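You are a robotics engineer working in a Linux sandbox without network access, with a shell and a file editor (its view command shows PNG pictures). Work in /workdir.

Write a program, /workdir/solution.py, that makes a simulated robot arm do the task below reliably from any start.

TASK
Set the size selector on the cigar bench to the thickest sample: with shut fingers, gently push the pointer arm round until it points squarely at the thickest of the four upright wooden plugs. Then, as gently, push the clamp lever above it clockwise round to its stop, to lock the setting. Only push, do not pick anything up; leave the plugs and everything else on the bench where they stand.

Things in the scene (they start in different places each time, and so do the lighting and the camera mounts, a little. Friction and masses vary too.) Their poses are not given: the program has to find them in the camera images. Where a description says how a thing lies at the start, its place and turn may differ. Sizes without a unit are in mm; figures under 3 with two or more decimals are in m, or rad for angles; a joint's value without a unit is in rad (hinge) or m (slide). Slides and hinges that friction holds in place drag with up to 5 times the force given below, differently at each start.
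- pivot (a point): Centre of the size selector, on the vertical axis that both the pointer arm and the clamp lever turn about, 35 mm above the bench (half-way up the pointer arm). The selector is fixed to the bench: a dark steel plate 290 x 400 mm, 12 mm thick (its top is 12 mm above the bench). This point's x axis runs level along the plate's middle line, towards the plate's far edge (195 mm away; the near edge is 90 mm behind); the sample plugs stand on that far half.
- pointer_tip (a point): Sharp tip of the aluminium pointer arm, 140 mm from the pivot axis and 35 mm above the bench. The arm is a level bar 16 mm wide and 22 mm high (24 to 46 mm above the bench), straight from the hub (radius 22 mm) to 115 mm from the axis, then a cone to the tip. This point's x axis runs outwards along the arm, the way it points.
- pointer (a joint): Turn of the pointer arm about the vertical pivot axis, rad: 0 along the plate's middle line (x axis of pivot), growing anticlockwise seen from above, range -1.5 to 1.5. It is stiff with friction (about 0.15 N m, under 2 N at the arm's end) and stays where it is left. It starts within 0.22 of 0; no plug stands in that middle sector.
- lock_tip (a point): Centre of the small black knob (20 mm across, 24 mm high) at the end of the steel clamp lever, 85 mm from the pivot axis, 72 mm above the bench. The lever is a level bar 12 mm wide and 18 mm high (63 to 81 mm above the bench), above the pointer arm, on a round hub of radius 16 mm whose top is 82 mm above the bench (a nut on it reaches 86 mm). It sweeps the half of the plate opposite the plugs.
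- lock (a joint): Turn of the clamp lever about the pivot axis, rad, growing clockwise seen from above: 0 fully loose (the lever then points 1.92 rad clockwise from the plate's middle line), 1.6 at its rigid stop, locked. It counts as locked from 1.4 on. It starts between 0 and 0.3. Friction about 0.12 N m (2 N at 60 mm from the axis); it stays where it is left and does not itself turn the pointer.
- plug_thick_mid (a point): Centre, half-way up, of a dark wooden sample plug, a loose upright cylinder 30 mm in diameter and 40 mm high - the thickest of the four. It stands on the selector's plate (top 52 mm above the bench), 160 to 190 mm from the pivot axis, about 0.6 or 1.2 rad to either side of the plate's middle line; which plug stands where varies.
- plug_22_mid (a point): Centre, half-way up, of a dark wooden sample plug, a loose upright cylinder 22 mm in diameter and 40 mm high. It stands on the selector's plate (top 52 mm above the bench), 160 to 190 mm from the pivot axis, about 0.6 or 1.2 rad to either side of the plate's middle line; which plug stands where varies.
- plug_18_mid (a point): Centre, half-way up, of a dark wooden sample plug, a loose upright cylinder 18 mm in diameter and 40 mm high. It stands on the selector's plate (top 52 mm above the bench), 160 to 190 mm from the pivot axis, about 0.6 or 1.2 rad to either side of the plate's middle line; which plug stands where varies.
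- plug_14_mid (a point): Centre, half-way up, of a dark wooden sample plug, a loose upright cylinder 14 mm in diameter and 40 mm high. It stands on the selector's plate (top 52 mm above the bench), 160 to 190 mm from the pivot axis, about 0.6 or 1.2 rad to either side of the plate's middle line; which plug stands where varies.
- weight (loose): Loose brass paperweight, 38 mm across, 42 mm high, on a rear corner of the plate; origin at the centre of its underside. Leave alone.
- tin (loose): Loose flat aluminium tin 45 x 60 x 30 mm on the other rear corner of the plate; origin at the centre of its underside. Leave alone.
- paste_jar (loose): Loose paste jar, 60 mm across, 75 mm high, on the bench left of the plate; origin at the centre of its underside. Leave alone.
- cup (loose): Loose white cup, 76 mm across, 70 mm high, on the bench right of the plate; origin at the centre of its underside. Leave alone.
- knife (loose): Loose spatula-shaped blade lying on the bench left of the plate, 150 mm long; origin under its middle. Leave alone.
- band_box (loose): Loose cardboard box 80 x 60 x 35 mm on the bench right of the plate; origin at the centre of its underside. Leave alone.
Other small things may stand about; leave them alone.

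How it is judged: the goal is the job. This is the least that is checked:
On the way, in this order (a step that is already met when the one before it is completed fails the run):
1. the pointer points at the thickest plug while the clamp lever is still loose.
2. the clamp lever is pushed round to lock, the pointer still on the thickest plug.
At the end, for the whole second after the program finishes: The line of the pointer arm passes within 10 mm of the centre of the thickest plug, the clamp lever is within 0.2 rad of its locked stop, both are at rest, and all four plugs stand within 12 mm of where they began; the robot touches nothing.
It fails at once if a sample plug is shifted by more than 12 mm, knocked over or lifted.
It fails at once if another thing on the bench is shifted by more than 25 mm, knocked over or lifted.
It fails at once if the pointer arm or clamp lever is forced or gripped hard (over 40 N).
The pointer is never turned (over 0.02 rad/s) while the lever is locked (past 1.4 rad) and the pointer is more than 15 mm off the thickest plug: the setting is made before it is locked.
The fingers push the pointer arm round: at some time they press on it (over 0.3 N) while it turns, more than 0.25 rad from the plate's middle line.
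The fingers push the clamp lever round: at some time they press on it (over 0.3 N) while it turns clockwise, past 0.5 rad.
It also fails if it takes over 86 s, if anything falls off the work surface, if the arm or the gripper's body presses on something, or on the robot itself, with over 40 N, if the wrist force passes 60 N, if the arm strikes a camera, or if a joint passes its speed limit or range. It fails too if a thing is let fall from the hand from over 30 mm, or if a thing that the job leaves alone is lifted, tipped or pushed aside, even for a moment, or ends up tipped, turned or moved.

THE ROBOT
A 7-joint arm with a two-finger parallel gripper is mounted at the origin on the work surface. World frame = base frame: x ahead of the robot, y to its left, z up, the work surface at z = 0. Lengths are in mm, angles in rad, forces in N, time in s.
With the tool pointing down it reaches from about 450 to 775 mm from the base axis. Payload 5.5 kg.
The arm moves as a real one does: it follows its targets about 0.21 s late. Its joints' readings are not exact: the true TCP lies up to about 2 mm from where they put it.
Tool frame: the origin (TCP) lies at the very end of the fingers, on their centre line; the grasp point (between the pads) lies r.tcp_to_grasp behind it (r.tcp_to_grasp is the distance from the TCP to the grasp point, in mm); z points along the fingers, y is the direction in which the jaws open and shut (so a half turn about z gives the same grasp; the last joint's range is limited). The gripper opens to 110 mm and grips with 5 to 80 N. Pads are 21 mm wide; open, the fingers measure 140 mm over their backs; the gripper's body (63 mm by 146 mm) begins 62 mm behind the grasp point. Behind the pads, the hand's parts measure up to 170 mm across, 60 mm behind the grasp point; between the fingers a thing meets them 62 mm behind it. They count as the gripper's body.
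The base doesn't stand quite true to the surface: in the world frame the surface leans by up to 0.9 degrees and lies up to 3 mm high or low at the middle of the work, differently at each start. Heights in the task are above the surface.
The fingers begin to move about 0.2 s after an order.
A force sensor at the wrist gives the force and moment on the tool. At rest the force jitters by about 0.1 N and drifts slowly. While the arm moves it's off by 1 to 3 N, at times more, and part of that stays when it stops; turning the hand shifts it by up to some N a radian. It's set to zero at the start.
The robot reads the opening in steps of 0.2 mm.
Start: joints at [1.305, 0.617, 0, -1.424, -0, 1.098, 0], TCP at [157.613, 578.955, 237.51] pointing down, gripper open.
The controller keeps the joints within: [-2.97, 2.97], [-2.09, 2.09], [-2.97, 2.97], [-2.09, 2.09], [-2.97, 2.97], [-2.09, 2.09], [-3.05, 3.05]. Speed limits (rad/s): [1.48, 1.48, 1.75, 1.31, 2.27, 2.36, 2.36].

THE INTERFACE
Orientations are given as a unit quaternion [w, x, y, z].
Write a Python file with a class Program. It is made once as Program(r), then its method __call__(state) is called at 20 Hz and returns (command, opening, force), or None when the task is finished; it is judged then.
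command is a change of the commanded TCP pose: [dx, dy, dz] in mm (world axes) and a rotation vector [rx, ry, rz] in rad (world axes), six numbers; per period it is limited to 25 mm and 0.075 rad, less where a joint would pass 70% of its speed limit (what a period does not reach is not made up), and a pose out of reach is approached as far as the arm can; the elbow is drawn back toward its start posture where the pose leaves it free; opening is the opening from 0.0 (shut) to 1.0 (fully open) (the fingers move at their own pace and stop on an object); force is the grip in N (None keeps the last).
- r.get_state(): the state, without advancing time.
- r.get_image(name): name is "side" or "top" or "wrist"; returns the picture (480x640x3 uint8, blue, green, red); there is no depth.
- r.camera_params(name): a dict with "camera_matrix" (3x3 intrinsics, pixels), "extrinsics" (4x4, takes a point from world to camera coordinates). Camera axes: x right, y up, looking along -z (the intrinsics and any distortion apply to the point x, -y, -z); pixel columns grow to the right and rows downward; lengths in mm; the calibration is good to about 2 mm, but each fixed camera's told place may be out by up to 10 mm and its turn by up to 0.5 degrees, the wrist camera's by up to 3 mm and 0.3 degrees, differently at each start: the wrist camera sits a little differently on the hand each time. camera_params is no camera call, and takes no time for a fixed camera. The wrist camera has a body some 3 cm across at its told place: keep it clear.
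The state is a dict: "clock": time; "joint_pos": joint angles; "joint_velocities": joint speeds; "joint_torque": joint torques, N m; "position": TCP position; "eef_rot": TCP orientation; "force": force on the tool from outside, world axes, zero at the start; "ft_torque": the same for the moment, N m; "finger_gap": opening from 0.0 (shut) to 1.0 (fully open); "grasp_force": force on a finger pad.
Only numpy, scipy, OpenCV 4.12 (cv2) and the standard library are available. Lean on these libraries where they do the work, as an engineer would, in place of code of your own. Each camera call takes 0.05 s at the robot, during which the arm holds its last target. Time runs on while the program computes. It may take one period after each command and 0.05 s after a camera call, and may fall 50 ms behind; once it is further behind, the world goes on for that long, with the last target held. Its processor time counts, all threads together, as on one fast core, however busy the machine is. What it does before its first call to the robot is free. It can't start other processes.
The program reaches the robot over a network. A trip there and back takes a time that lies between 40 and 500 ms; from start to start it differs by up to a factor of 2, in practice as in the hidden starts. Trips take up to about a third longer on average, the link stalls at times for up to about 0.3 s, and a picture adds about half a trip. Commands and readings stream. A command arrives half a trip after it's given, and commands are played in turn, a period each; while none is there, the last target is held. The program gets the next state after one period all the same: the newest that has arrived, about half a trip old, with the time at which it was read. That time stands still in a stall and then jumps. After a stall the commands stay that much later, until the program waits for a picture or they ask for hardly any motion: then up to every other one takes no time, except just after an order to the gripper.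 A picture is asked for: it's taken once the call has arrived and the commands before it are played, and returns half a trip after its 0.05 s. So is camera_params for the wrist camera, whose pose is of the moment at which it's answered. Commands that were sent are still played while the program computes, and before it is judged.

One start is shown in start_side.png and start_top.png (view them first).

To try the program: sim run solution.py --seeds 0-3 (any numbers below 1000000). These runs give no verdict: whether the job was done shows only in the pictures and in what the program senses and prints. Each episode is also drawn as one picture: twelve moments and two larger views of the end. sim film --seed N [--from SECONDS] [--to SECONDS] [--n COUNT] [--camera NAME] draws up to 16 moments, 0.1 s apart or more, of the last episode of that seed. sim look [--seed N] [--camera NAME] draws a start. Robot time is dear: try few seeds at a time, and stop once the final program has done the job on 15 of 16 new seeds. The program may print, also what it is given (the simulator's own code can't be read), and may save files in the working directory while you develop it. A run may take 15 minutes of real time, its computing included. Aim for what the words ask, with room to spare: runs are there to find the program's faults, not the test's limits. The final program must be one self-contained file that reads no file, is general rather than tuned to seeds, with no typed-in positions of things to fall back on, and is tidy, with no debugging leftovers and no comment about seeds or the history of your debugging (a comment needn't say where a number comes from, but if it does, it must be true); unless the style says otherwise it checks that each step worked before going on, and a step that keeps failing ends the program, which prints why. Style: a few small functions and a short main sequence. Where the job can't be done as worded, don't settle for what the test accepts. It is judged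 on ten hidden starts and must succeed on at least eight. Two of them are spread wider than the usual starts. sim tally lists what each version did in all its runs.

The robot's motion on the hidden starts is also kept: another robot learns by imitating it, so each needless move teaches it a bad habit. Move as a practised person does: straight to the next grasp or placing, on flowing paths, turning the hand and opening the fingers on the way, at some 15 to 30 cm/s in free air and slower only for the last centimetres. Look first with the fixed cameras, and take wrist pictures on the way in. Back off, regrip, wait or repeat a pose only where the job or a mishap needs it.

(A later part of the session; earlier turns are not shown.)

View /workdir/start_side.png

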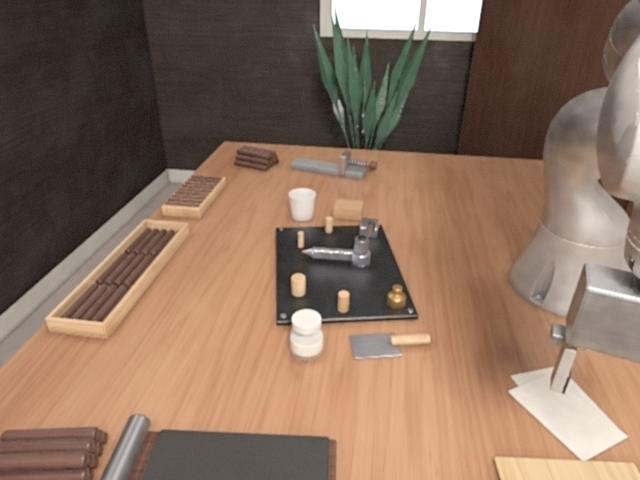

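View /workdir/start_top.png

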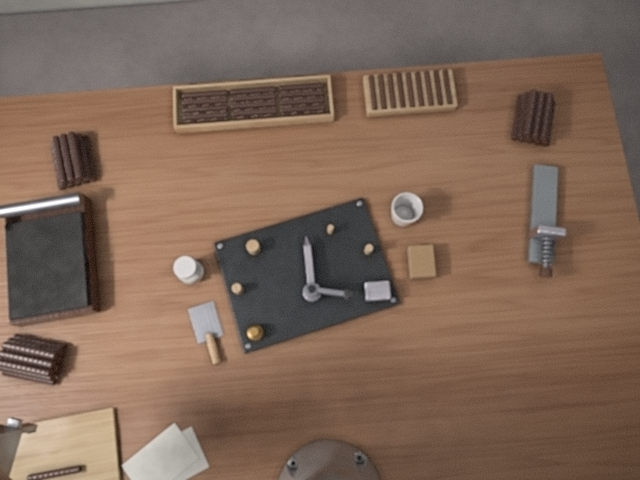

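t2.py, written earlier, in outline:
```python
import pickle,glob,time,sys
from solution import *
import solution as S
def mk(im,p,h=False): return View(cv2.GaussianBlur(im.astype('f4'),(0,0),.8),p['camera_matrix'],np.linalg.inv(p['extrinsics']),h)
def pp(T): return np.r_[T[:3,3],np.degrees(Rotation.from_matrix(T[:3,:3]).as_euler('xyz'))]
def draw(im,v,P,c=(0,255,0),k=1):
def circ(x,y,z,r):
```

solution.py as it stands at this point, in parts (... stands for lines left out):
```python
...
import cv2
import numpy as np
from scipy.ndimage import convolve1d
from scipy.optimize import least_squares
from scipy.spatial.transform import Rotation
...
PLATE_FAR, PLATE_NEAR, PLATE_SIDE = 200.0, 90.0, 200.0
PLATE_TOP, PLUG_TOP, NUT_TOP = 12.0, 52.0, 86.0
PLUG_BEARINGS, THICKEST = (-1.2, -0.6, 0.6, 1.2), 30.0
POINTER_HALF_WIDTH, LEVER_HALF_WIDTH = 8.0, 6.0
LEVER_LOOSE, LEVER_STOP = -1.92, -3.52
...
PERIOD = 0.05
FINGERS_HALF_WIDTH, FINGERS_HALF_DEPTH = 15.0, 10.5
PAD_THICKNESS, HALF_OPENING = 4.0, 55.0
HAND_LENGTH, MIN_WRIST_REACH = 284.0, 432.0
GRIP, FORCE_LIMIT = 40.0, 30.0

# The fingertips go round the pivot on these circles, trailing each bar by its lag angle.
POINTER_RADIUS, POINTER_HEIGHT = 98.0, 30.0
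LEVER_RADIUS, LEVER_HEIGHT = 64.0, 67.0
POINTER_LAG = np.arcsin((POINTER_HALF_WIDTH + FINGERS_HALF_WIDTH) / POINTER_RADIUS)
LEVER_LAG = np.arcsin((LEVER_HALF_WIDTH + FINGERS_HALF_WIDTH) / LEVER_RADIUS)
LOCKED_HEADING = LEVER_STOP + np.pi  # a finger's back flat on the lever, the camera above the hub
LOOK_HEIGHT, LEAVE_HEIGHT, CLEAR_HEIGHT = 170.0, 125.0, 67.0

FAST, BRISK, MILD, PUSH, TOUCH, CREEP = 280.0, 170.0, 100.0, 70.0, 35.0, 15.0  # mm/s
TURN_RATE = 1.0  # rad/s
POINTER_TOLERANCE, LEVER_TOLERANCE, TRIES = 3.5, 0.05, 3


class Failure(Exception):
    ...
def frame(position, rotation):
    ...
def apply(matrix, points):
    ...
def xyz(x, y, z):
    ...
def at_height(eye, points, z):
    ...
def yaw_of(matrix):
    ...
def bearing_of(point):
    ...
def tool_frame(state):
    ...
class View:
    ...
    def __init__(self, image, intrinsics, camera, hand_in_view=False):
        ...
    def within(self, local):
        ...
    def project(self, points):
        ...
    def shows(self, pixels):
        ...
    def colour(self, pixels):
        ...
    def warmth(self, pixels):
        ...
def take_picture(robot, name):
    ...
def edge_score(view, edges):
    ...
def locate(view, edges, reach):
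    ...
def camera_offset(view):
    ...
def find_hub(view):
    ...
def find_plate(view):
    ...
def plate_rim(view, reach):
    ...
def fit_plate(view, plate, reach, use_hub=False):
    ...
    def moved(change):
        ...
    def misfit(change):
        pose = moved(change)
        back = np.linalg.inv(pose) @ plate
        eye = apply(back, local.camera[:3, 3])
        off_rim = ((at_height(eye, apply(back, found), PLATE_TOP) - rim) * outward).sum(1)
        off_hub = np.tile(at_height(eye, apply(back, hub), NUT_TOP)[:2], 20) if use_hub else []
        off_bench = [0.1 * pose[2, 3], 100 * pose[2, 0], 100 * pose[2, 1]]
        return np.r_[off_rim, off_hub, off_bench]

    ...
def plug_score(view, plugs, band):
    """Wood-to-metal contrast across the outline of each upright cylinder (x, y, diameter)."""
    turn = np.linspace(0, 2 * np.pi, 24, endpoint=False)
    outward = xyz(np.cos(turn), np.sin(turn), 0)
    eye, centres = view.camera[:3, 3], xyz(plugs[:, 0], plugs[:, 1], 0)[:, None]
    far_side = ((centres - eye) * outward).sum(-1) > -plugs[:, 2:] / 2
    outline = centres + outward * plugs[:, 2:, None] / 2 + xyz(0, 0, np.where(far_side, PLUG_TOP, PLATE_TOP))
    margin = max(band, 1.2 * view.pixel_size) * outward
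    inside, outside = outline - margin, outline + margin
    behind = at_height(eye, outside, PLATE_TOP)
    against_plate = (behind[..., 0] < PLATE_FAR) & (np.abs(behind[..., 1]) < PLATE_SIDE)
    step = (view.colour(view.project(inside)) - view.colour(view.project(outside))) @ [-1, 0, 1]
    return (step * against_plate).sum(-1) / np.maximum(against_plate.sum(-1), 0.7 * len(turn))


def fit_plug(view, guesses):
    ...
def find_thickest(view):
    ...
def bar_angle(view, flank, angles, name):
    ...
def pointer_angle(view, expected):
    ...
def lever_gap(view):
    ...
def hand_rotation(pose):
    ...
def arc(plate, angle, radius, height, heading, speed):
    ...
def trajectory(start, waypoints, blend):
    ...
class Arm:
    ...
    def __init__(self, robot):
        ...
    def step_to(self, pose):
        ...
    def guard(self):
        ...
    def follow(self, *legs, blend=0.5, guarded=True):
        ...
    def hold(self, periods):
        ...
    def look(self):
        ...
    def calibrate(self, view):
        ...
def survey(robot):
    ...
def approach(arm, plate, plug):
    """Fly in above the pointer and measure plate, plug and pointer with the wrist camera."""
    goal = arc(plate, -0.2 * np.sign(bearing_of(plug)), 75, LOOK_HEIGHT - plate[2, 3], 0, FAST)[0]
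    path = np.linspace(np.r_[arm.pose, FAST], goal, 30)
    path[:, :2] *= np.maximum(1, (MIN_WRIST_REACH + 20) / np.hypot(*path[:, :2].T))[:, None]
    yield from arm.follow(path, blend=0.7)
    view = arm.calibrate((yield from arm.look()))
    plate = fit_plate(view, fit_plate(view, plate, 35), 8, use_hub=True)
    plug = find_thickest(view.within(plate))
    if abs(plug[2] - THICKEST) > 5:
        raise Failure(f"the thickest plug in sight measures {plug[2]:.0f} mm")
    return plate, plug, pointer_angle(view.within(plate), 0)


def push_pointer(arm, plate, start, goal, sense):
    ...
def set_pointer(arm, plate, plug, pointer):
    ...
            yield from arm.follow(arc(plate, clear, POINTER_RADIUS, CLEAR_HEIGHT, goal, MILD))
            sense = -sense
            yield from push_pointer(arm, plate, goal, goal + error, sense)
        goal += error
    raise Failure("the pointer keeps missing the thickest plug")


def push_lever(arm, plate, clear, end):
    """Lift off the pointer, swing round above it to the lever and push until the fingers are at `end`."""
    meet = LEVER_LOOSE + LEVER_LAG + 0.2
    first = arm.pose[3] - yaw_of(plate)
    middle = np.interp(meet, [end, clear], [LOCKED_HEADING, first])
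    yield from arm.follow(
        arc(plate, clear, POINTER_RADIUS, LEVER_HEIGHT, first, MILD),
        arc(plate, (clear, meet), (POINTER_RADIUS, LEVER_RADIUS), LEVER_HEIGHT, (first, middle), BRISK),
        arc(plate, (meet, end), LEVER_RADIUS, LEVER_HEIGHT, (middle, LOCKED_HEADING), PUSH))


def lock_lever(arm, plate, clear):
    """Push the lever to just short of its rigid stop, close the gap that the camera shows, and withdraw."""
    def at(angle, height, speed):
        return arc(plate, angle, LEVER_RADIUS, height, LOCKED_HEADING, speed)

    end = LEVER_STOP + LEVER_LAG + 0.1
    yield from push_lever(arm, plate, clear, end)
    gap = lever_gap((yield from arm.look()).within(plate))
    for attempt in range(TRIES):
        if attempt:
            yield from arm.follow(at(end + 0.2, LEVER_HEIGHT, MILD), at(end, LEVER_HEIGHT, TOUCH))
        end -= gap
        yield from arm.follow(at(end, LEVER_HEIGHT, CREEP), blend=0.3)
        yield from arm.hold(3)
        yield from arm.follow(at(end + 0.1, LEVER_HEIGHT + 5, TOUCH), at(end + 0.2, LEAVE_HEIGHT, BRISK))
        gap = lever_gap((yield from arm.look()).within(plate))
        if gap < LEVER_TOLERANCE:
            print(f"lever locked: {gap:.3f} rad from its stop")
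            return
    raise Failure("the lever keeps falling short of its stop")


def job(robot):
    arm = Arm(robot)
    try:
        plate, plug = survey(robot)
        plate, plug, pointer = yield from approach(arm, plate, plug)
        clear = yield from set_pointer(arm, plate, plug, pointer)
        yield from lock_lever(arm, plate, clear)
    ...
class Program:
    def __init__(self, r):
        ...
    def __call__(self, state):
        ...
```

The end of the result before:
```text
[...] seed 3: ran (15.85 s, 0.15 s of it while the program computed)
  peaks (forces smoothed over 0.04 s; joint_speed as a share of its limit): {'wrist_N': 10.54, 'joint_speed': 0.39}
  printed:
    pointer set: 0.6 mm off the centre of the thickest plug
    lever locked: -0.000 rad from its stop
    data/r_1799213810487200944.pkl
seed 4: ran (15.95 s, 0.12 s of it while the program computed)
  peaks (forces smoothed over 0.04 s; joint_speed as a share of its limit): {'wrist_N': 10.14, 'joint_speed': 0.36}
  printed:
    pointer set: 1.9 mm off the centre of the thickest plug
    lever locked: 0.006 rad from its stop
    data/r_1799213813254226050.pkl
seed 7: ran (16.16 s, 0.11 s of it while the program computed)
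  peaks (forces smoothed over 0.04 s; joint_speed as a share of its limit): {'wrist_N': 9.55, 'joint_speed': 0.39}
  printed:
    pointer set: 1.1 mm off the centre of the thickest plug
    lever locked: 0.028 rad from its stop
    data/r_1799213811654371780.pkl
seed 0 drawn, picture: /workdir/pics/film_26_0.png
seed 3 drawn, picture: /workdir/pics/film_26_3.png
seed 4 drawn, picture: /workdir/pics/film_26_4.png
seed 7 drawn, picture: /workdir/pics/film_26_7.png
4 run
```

```bash
cd /workdir; cat > t9.py <<'E'
import sys
from t2 import *
fs=sorted(glob.glob('data/r_*.pkl'))[int(sys.argv[1]):int(sys.argv[2]) if len(sys.argv)>2 else None]
rows=[]
for f in fs:
    d=pickle.load(open(f,'rb')); C=lambda k:[r for n,r in d['calls'] if n==k]; P=C('fit_plate')[-1]
    off=C('camera_offset')[0]; hubs=C('find_hub'); lg=C('lever_gap'); pa=C('pointer_angle'); pl=C('find_thickest')[-1]
    print(f[-10:],pp(P),'off',off,'hub',*[h[:2] for h in hubs],'gap %.3f %.3f'%tuple(lg[:2]),'ptr %.3f plug %.3f d %.1f'%(pa[1],bearing_of(pl),pl[2]))
    r=[]
    for i,(im,K,cam,st,pose,k) in enumerate(d['views']):
        cam=cam.copy()
        if i==0: cam[:3,3]+=tool_frame(st)[:3,:3]@off
        v=View(cv2.GaussianBlur(im.astype('f4'),(0,0),.8),K,cam,True).within(P)
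        if i==0: r.append(overlay(im,v,pl,pa[0],k=1.3)[:530])
        elif i==1:
            p2=fit_plug(v,pl[None])[0]; print('    plug seen close',p2,'%.3f'%bearing_of(p2),'goal %.3f'%bearing_of(pl))
            o=overlay(im,v,p2,pa[1],k=1.3); draw(o,v,Rotation.from_euler('z',pa[1]).apply([[140,0,52],[210,0,52]]),(0,255,255),1.3); r.append(o[:530,250:650])
        elif i<4: r.append(overlay(im,v.within(frame(hubs[i-1],Rotation.identity())),None,None,lg[i-2]+LEVER_STOP,k=2)[270:800,480:820])
    rows.append(np.hstack(r))
    F0=d['views'][0][3]['force'];k=d['views'][2][-1]
    print('    F at stop',np.array([np.linalg.norm(s['force']-F0) for s,_ in d['log'][k:k+34:2]]).round(0),'min q4 %.3f'%min(s['joint_pos'][3] for s,_ in d['log']),'maxF %.1f'%max(np.linalg.norm(s['force']-F0) for s,_ in d['log']))
cv2.imwrite('v.png',np.vstack(rows))
E
python3 t9.py -4
```

View /workdir/v.png

View /workdir/pics/film_26_7.png

```text
200944.pkl [480.7  -56.51  -6.93   0.51  -2.1    3.81] off [ 0.75 -0.55  0.95] hub [-0.2  -1.15] [1.9  0.75] [1.85 0.95] gap 0.104 -0.000 ptr -0.599 plug -0.597 d 29.0
    plug seen close [140.33 -96.45  29.  ] -0.602 goal -0.597
    F at stop [6. 6. 6. 6. 6. 7. 7. 7. 7. 6. 7. 7. 7. 7. 7. 3. 1.] min q4 -2.033 maxF 10.7
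371780.pkl [535.67  17.93   0.59   0.84  -0.6  -12.37] off [-0.   -0.95  0.4 ] hub [-0.95 -3.2 ] [0.75 0.  ] [0.95 0.55] gap 0.088 0.028 ptr 0.597 plug 0.591 d 28.7
    plug seen close [142.33  95.45  29.2 ] 0.591 goal 0.591
    F at stop [6. 6. 6. 7. 7. 7. 7. 6. 6. 7. 6. 7. 7. 7. 5. 1. 1.] min q4 -1.915 maxF 10.7
188536.pkl [ 487.32 -152.15    0.31    1.03   -0.77  -22.24] off [-1.5   0.75 -0.75] hub [-1.3  -1.15] [0.75 0.75] [1.3  0.75] gap 0.100 -0.002 ptr -0.572 plug -0.578 d 29.0
    plug seen close [149.12 -99.85  29.3 ] -0.590 goal -0.578
    F at stop [10. 10. 10. 10. 10. 11. 10. 10. 10. 10. 10. 11. 12. 12. 12.  4.  2.] min q4 -1.994 maxF 14.6
226050.pkl [547.44  60.82   3.1    0.04   0.27 -19.03] off [ 0.35 -0.2  -3.6 ] hub [-0.2   2.45] [0.75 0.55] [0.75 0.55] gap 0.100 0.006 ptr -1.190 plug -1.196 d 26.2
    plug seen close [  64.81 -167.01   29.4 ] -1.201 goal -1.196
    F at stop [3. 3. 3. 3. 3. 3. 3. 3. 2. 3. 2. 2. 3. 3. 2. 2. 1.] min q4 -1.867 maxF 13.7
```

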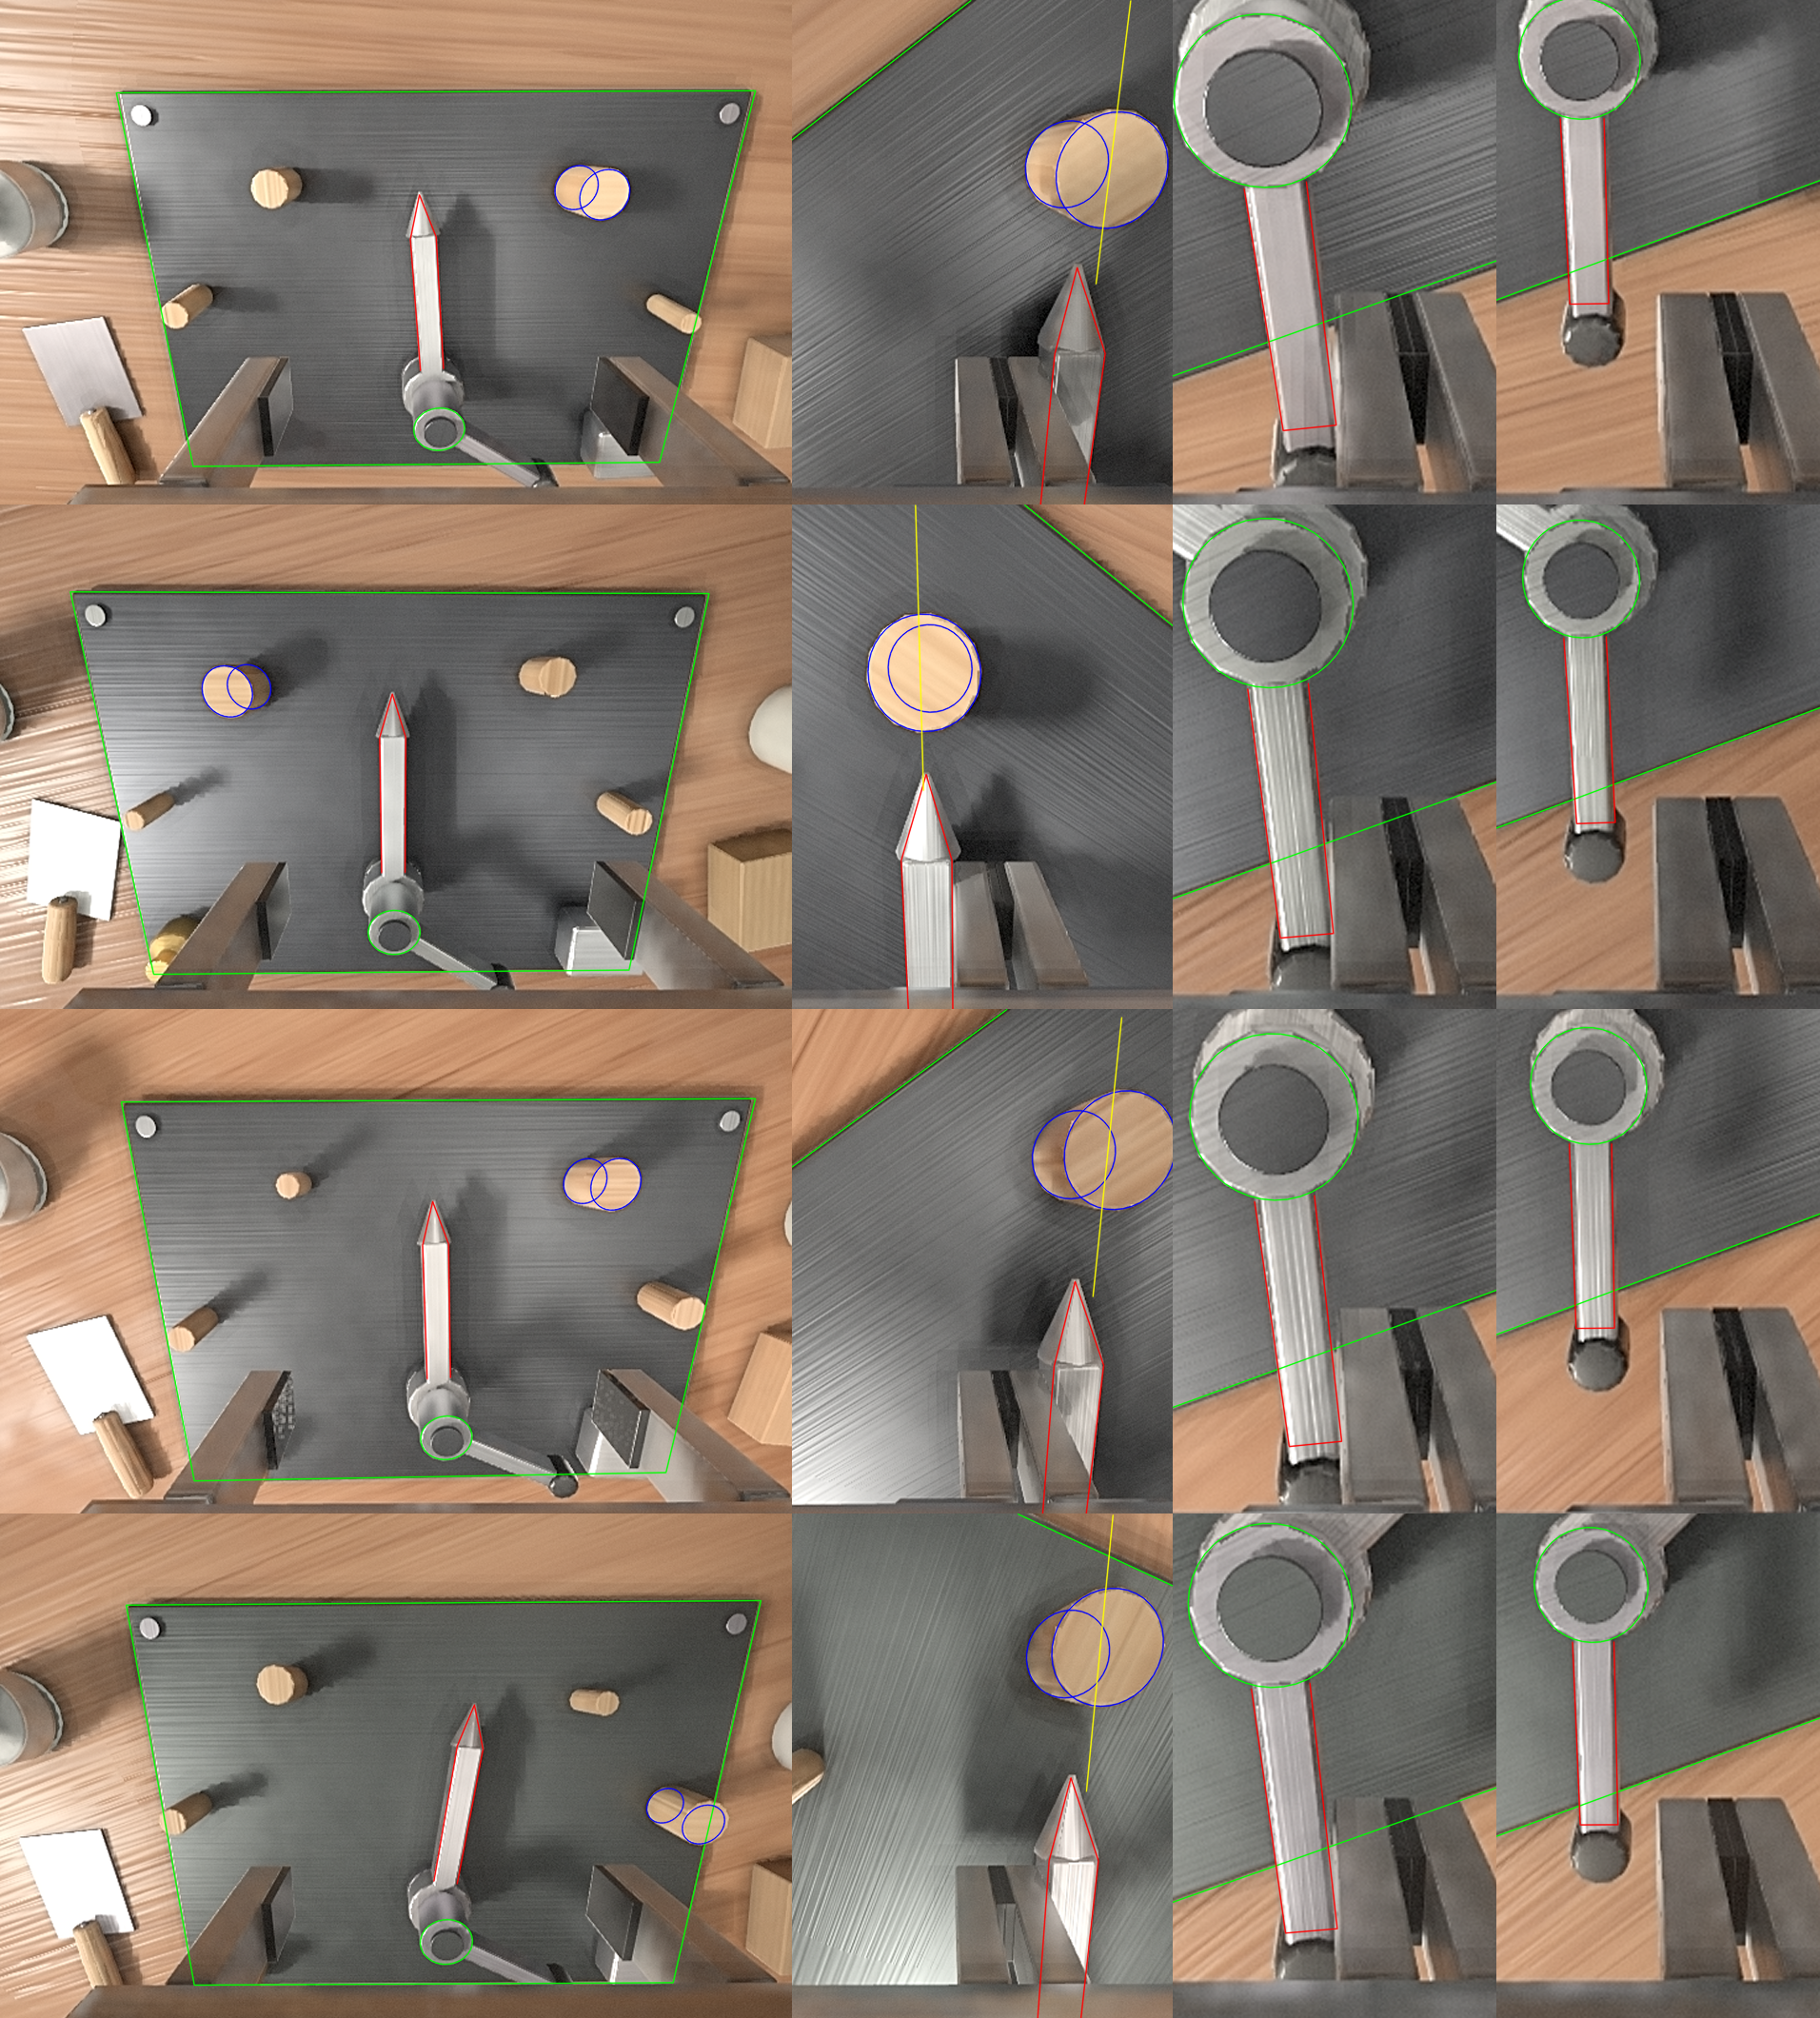

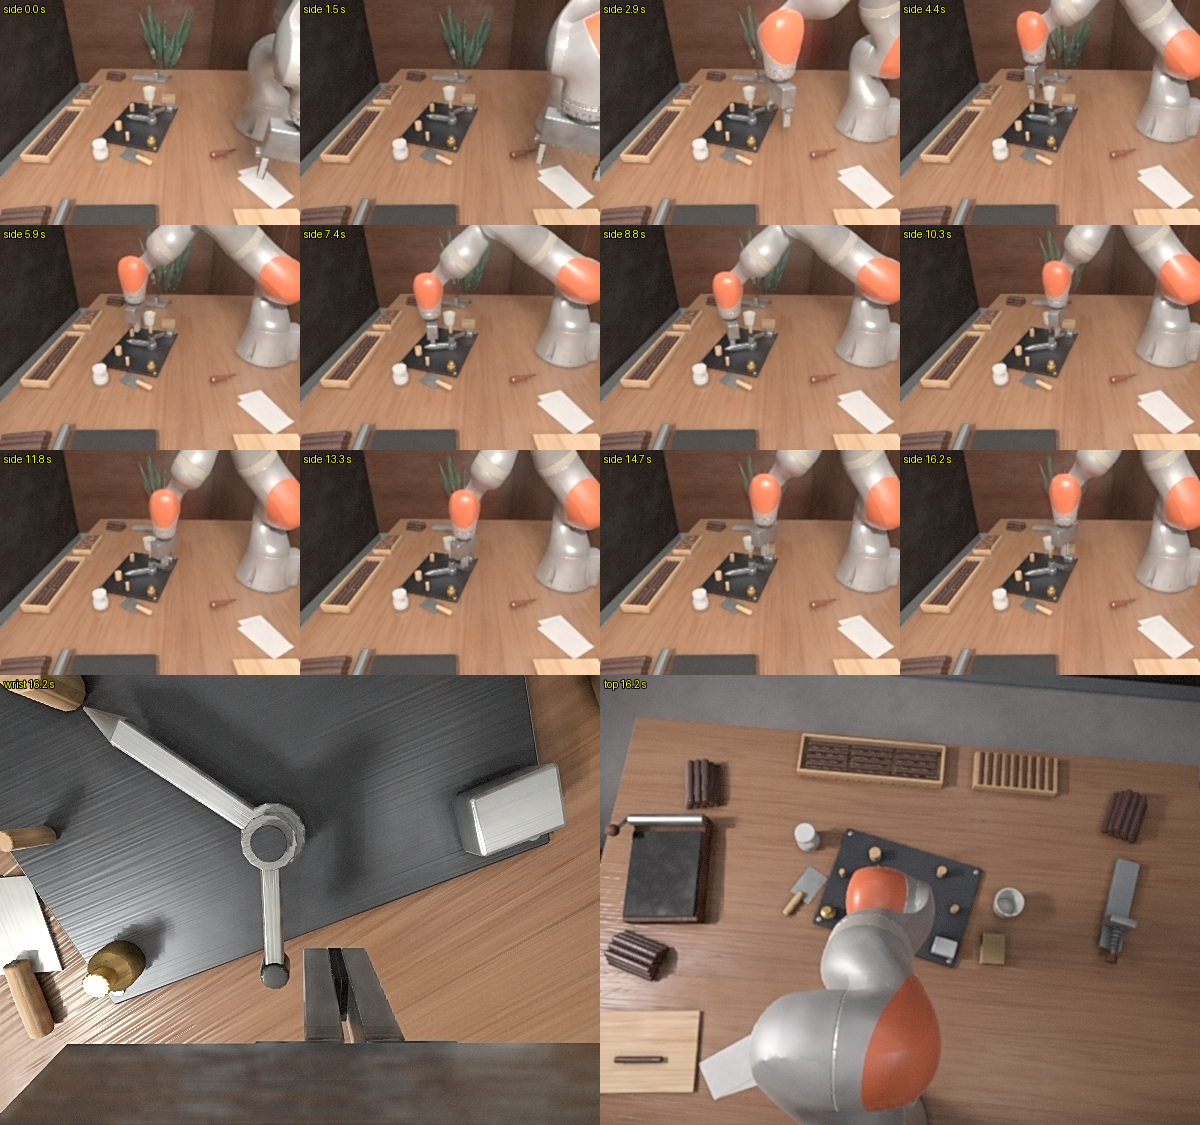

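```bash
cd /workdir; python3 - <<'E'
s=open('solution.py').read()
s=s.replace("(behind[..., 0] < PLATE_FAR) & (np.abs(behind[..., 1]) < PLATE_SIDE)","(behind[..., 0] < PLATE_FAR - 2) & (np.abs(behind[..., 1]) < PLATE_SIDE - 2)")
s=s.replace("0.7 * len(turn))","len(turn) / 2)")
s=s.replace("off_bench = [0.1 * pose[2, 3], 100 * pose[2, 0], 100 * pose[2, 1]]","off_bench = np.tile([0.05 * pose[2, 3], 60 * pose[2, 0], 60 * pose[2, 1]], 5)")
s=s.replace("np.sign(bearing_of(plug)), 75,","np.sign(bearing_of(plug)), 62,")
s=s.replace("> 5:\n        raise Failure(f\"the thickest","> 6:\n        raise Failure(f\"the thickest")
s=s.replace("LOCKED_HEADING = LEVER_STOP + np.pi  # a finger's back flat on the lever, the camera above the hub\n","LEVER_HEADING = np.pi - LEVER_LAG  # from the fingers' angle: their back flat on the lever, the camera over the hub\n")
a=s.index('def push_lever'); b=s.index('def job')
s=s[:a]+'''def push_lever(arm, plate, clear, end):
    """Lift off the pointer, swing round above it to the lever and push until the fingers are at `end`."""
    meet, near = LEVER_LOOSE + LEVER_LAG + 0.2, end + 0.12
    first, last = arm.pose[3] - yaw_of(plate), end + LEVER_HEADING
    at_meet, at_near = np.interp([meet, near], [end, clear], [last, first])
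    yield from arm.follow(
        arc(plate, clear, POINTER_RADIUS, LEVER_HEIGHT, first, MILD),
        arc(plate, (clear, meet), (POINTER_RADIUS, LEVER_RADIUS), LEVER_HEIGHT, (first, at_meet), BRISK),
        arc(plate, (meet, near), LEVER_RADIUS, LEVER_HEIGHT, (at_meet, at_near), PUSH),
        arc(plate, (near, end), LEVER_RADIUS, LEVER_HEIGHT, (at_near, last), TOUCH))


def lock_lever(arm, plate, clear):
    """Push the lever to just short of its rigid stop, close the gap that the camera shows, and withdraw."""
    def behind_end(angle, height, speed):
        return arc(plate, end + angle, LEVER_RADIUS, height, end + LEVER_HEADING, speed)

    end = LEVER_STOP + LEVER_LAG + 0.1
    yield from push_lever(arm, plate, clear, end)
    gap = lever_gap((yield from arm.look()).within(plate))
    for attempt in range(TRIES):
        if attempt:
            yield from arm.follow(behind_end(0.2, LEVER_HEIGHT, MILD), behind_end(0, LEVER_HEIGHT, TOUCH))
        end -= gap
        yield from arm.follow(behind_end(0, LEVER_HEIGHT, CREEP), blend=0.3)
        yield from arm.hold(3)
        yield from arm.follow(behind_end(0.1, LEVER_HEIGHT + 5, TOUCH), behind_end(0.2, LEAVE_HEIGHT, BRISK))
        gap = lever_gap((yield from arm.look()).within(plate))
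        if gap < LEVER_TOLERANCE:
            print(f"lever locked: {gap:.3f} rad from its stop")
            return
    raise Failure("the lever keeps falling short of its stop")


'''+s[b:]
open('solution.py','w').write(s)
E
cat > t4.py <<'E'
from t2 import *
_fp=S.fit_plug; got=[]
def fp(v,g):
    r=_fp(v,g); got.append(np.r_[r[0][2],r[1],np.hypot(*r[0][:2]),np.arctan2(r[0][1],r[0][0])]); return r
S.fit_plug=fp
def show(t):
    g=np.array(got); got.clear(); print(t,g[:,0],g[:,1].round(),g[:,2].round(),g[:,3])
for f in sorted(glob.glob('data/r_*.pkl'))[int(sys.argv[1]):]:
    d=pickle.load(open(f,'rb')); v=mk(d['top'],d['top_p']); P=fit_plate(v,find_plate(v),20); find_thickest(v.within(P)); show('top  ')
    im,K,cam,st,pose,k=d['views'][0]; v=View(cv2.GaussianBlur(im.astype('f4'),(0,0),.8),K,cam.copy(),True)
    T=tool_frame(st); v.camera[:3,3]+=T[:3,:3]@camera_offset(v.within(T))
    P=fit_plate(v,fit_plate(v,P,35),8,True); find_thickest(v.within(P)); show('wrist'); print('        ',pp(P),find_hub(v.within(P)))
E
python3 t4.py -4; cat solution.py tail.py > dev.py; sim run dev.py --seeds 5,6,8,9,10,11 | grep -v drawn; python3 t9.py -6;python3 t4.py -6
```

View /workdir/v.png

```text
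top   [13.2 28.4 19.7 15.8] [24. 26. 25. 26.] [175. 171. 176. 180.] [-1.24 -0.6   0.6   1.2 ]
wrist [12.  29.  20.3 17. ] [61. 74. 54. 51.] [175. 170. 175. 181.] [-1.24 -0.6   0.6   1.2 ]
         [480.65 -56.55  -6.89   0.49  -2.07   3.84] [0. 0. 0.]
top   [16.4 20.6 28.5 13.2] [28. 28. 29. 24.] [169. 178. 175. 179.] [-1.2  -0.55  0.6   1.21]
wrist [16.7 21.1 28.7 12. ] [68. 72. 61. 55.] [170. 178. 172. 176.] [-1.21 -0.56  0.59  1.21]
         [535.69  17.95   0.64   0.81  -0.55 -12.35] [-0.4 -0.2  0. ]
top   [21.7 29.3 14.1 17. ] [26. 26. 22. 24.] [172. 180. 178. 180.] [-1.15 -0.57  0.55  1.25]
wrist [20.8 29.  13.  16.5] [63. 71. 62. 49.] [172. 179. 177. 178.] [-1.16 -0.58  0.55  1.25]
         [ 487.3  -152.16    0.33    1.     -0.78  -22.23] [-0.35  0.    0.  ]
top   [28.5 13.5 20.2 15. ] [26. 20. 22. 21.] [178. 169. 185. 187.] [-1.19 -0.57  0.59  1.19]
wrist [27.  12.5 21.2 15.9] [54. 61. 54. 38.] [178. 168. 181. 185.] [-1.2  -0.59  0.58  1.19]
         [547.42  60.91   3.02   0.05   0.19 -19.06] [-0.2  0.   0. ]
seed 5: ran (17.3 s, 0.11 s of it while the program computed)
  peaks (forces smoothed over 0.04 s; joint_speed as a share of its limit): {'wrist_N': 11.9, 'joint_speed': 0.41}
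  printed:
    pointer set: 0.7 mm off the centre of the thickest plug
    lever locked: 0.006 rad from its stop
    data/r_1799213939529136810.pkl
seed 6: ran (17.18 s, 0.07 s of it while the program computed)
  peaks (forces smoothed over 0.04 s; joint_speed as a share of its limit): {'wrist_N': 21.1, 'joint_speed': 0.44}
  printed:
    pointer set: 0.1 mm off the centre of the thickest plug
    lever locked: -0.004 rad from its stop
    data/r_1799213940572326550.pkl
seed 8: ran (16.41 s, 0.12 s of it while the program computed)
  peaks (forces smoothed over 0.04 s; joint_speed as a share of its limit): {'wrist_N': 14.5, 'joint_speed': 0.35}
  printed:
    pointer set: 1.0 mm off the centre of the thickest plug
    lever locked: -0.010 rad from its stop
    data/r_1799213940099173410.pkl
seed 9: ran (16.65 s, 0.12 s of it while the program computed)
  peaks (forces smoothed over 0.04 s; joint_speed as a share of its limit): {'wrist_N': 9.81, 'joint_speed': 0.35}
  printed:
    pointer set: 0.8 mm off the centre of the thickest plug
    lever locked: 0.006 rad from its stop
    data/r_1799213940662105640.pkl
seed 10: ran (16.57 s, 0.13 s of it while the program computed)
  peaks (forces smoothed over 0.04 s; joint_speed as a share of its limit): {'wrist_N': 13.38, 'joint_speed': 0.43}
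  printed:
    pointer set: 3.1 mm off the centre of the thickest plug
    lever locked: -0.004 rad from its stop
    data/r_1799213957780553679.pkl
seed 11: ran (16.45 s, 0.13 s of it while the program computed)
  peaks (forces smoothed over 0.04 s; joint_speed as a share of its limit): {'wrist_N': 7.98, 'joint_speed': 0.4}
  printed:
    pointer set: 1.3 mm off the centre of the thickest plug
    lever locked: -0.000 rad from its stop
    data/r_1799213958832548309.pkl
6 run
136810.pkl [532.3  170.63  -0.84   0.64  -0.72 -10.  ] off [ 2.25 -0.2  -2.25] hub [ 0.  -1.3] [ 1.15 -0.55] [ 1.7  -0.55] gap 0.084 0.006 ptr 1.176 plug 1.182 d 30.1
    plug seen close [ 71.8  170.34  30.1 ] 1.172 goal 1.182
    F at stop [8. 8. 9. 9. 8. 8. 9. 8. 8. 8. 8. 8. 9. 9. 8. 4. 1.] min q4 -1.846 maxF 12.5
173410.pkl [472.14  86.36  -1.09  -0.03  -0.88  13.13] off [-1.1  -1.1  -1.85] hub [ 0.  -1.5] [1.7 0.2] [2.25 0.  ] gap 0.102 -0.010 ptr 0.589 plug 0.587 d 28.2
    plug seen close [141.73  95.85  29.7 ] 0.595 goal 0.587
    F at stop [10. 10. 10. 10. 11. 10. 10. 10. 10. 11. 10. 10. 10. 12. 13. 13.  6.] min q4 -2.033 maxF 15.8
326550.pkl [ 528.74 -148.73    1.51    0.4    -0.42   -5.74] off [-0.2   0.75  0.35] hub [-1.1  -2.05] [1.5  0.55] [1.5  0.55] gap 0.120 -0.004 ptr 0.651 plug 0.649 d 28.4
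    plug seen close [138.01 105.11  29.2 ] 0.651 goal 0.649
    F at stop [11. 11. 11. 11. 10. 11. 10. 10. 11. 11. 11. 17. 21. 22. 23. 22. 19.] min q4 -1.931 maxF 22.8
105640.pkl [502.36  11.13  -3.64  -0.    -0.63  12.67] off [0.35 0.55 0.15] hub [-0.55 -1.5 ] [1.1 1.1] [1.9 1.3] gap 0.106 0.006 ptr -1.176 plug -1.166 d 28.7
    plug seen close [  66.47 -157.47   29.5 ] -1.171 goal -1.166
    F at stop [5. 4. 4. 4. 4. 5. 4. 5. 5. 5. 4. 4. 5. 5. 5. 4. 1.] min q4 -2.013 maxF 9.3
553679.pkl [ 485.03 -121.47    0.34    0.57   -0.45  -15.97] off [-1.85 -2.05 -3.15] hub [-0.95 -2.45] [1.3  0.75] [1.5  0.95] gap 0.112 -0.004 ptr -0.578 plug -0.586 d 28.7
    plug seen close [ 150.47 -101.82   28.9 ] -0.595 goal -0.586
    F at stop [ 8.  8.  8.  8.  8.  8.  8.  7.  7.  8.  8.  8.  9. 12. 14. 14.  9.] min q4 -2.023 maxF 14.2
548309.pkl [532.02 -45.49  -2.93  -0.17  -1.17 -21.59] off [-2.8   0.75 -3.15] hub [-0.2  -2.25] [0.95 0.2 ] [1.1 0.2] gap 0.100 -0.000 ptr 0.603 plug 0.603 d 28.5
    plug seen close [143.03 100.11  29.6 ] 0.611 goal 0.603
    F at stop [5. 5. 5. 5. 4. 4. 4. 5. 5. 5. 4. 4. 4. 5. 5. 4. 1.] min q4 -1.929 maxF 9.1
top   [16.2 20.6 10.8 26.5] [23. 23. 17. 21.] [175. 177. 181. 191.] [-1.22 -0.63  0.58  1.17]
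wrist [17.  21.2 12.7 30.1] [64. 69. 52. 41.] [176. 175. 177. 187.] [-1.24 -0.65  0.57  1.18]
         [532.3  170.63  -0.84   0.64  -0.72 -10.  ] [0. 0. 0.]
top   [13.  19.5 28.5 14. ] [23. 25. 28. 24.] [180. 180. 173. 182.] [-1.17 -0.62  0.6   1.24]
wrist [12.2 21.1 28.2 17.5] [69. 72. 57. 45.] [181. 179. 172. 181.] [-1.17 -0.63  0.59  1.24]
         [472.14  86.36  -1.09  -0.03  -0.88  13.13] [0. 0. 0.]
top   [13.8 19.7 28.2 15.4] [16. 20. 20. 19.] [179. 175. 176. 186.] [-1.15 -0.59  0.65  1.17]
wrist [12.2 21.1 28.4 16.7] [59. 66. 53. 45.] [177. 172. 174. 185.] [-1.15 -0.59  0.65  1.18]
         [ 528.74 -148.73    1.51    0.4    -0.42   -5.74] [-0.55  0.    0.  ]
top   [28.2 19.7 11.9 15.6] [27. 24. 22. 25.] [173. 190. 176. 188.] [-1.15 -0.6   0.56  1.18]
wrist [28.7 20.8 12.7 17.2] [61. 68. 58. 42.] [173. 187. 173. 187.] [-1.17 -0.61  0.56  1.19]
         [502.36  11.13  -3.64  -0.    -0.63  12.67] [0. 0. 0.]
top   [16.7 28.8 19.8 12.2] [25. 26. 23. 20.] [182. 182. 182. 185.] [-1.21 -0.58  0.58  1.19]
wrist [16.  28.7 21.  17. ] [57. 70. 59. 46.] [182. 182. 180. 201.] [-1.22 -0.59  0.57  1.29]
         [ 485.03 -121.47    0.34    0.57   -0.45  -15.97] [-0.2  0.   0. ]
top   [20.5 16.5 28.1 12.1] [29. 28. 28. 24.] [167. 168. 178. 173.] [-1.21 -0.58  0.62  1.21]
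wrist [20.8 16.7 28.5 12.2] [71. 80. 63. 64.] [168. 168. 175. 170.] [-1.22 -0.58  0.6   1.21]
         [532.02 -45.49  -2.93  -0.17  -1.17 -21.59] [-0.2 -0.2  0. ]
```

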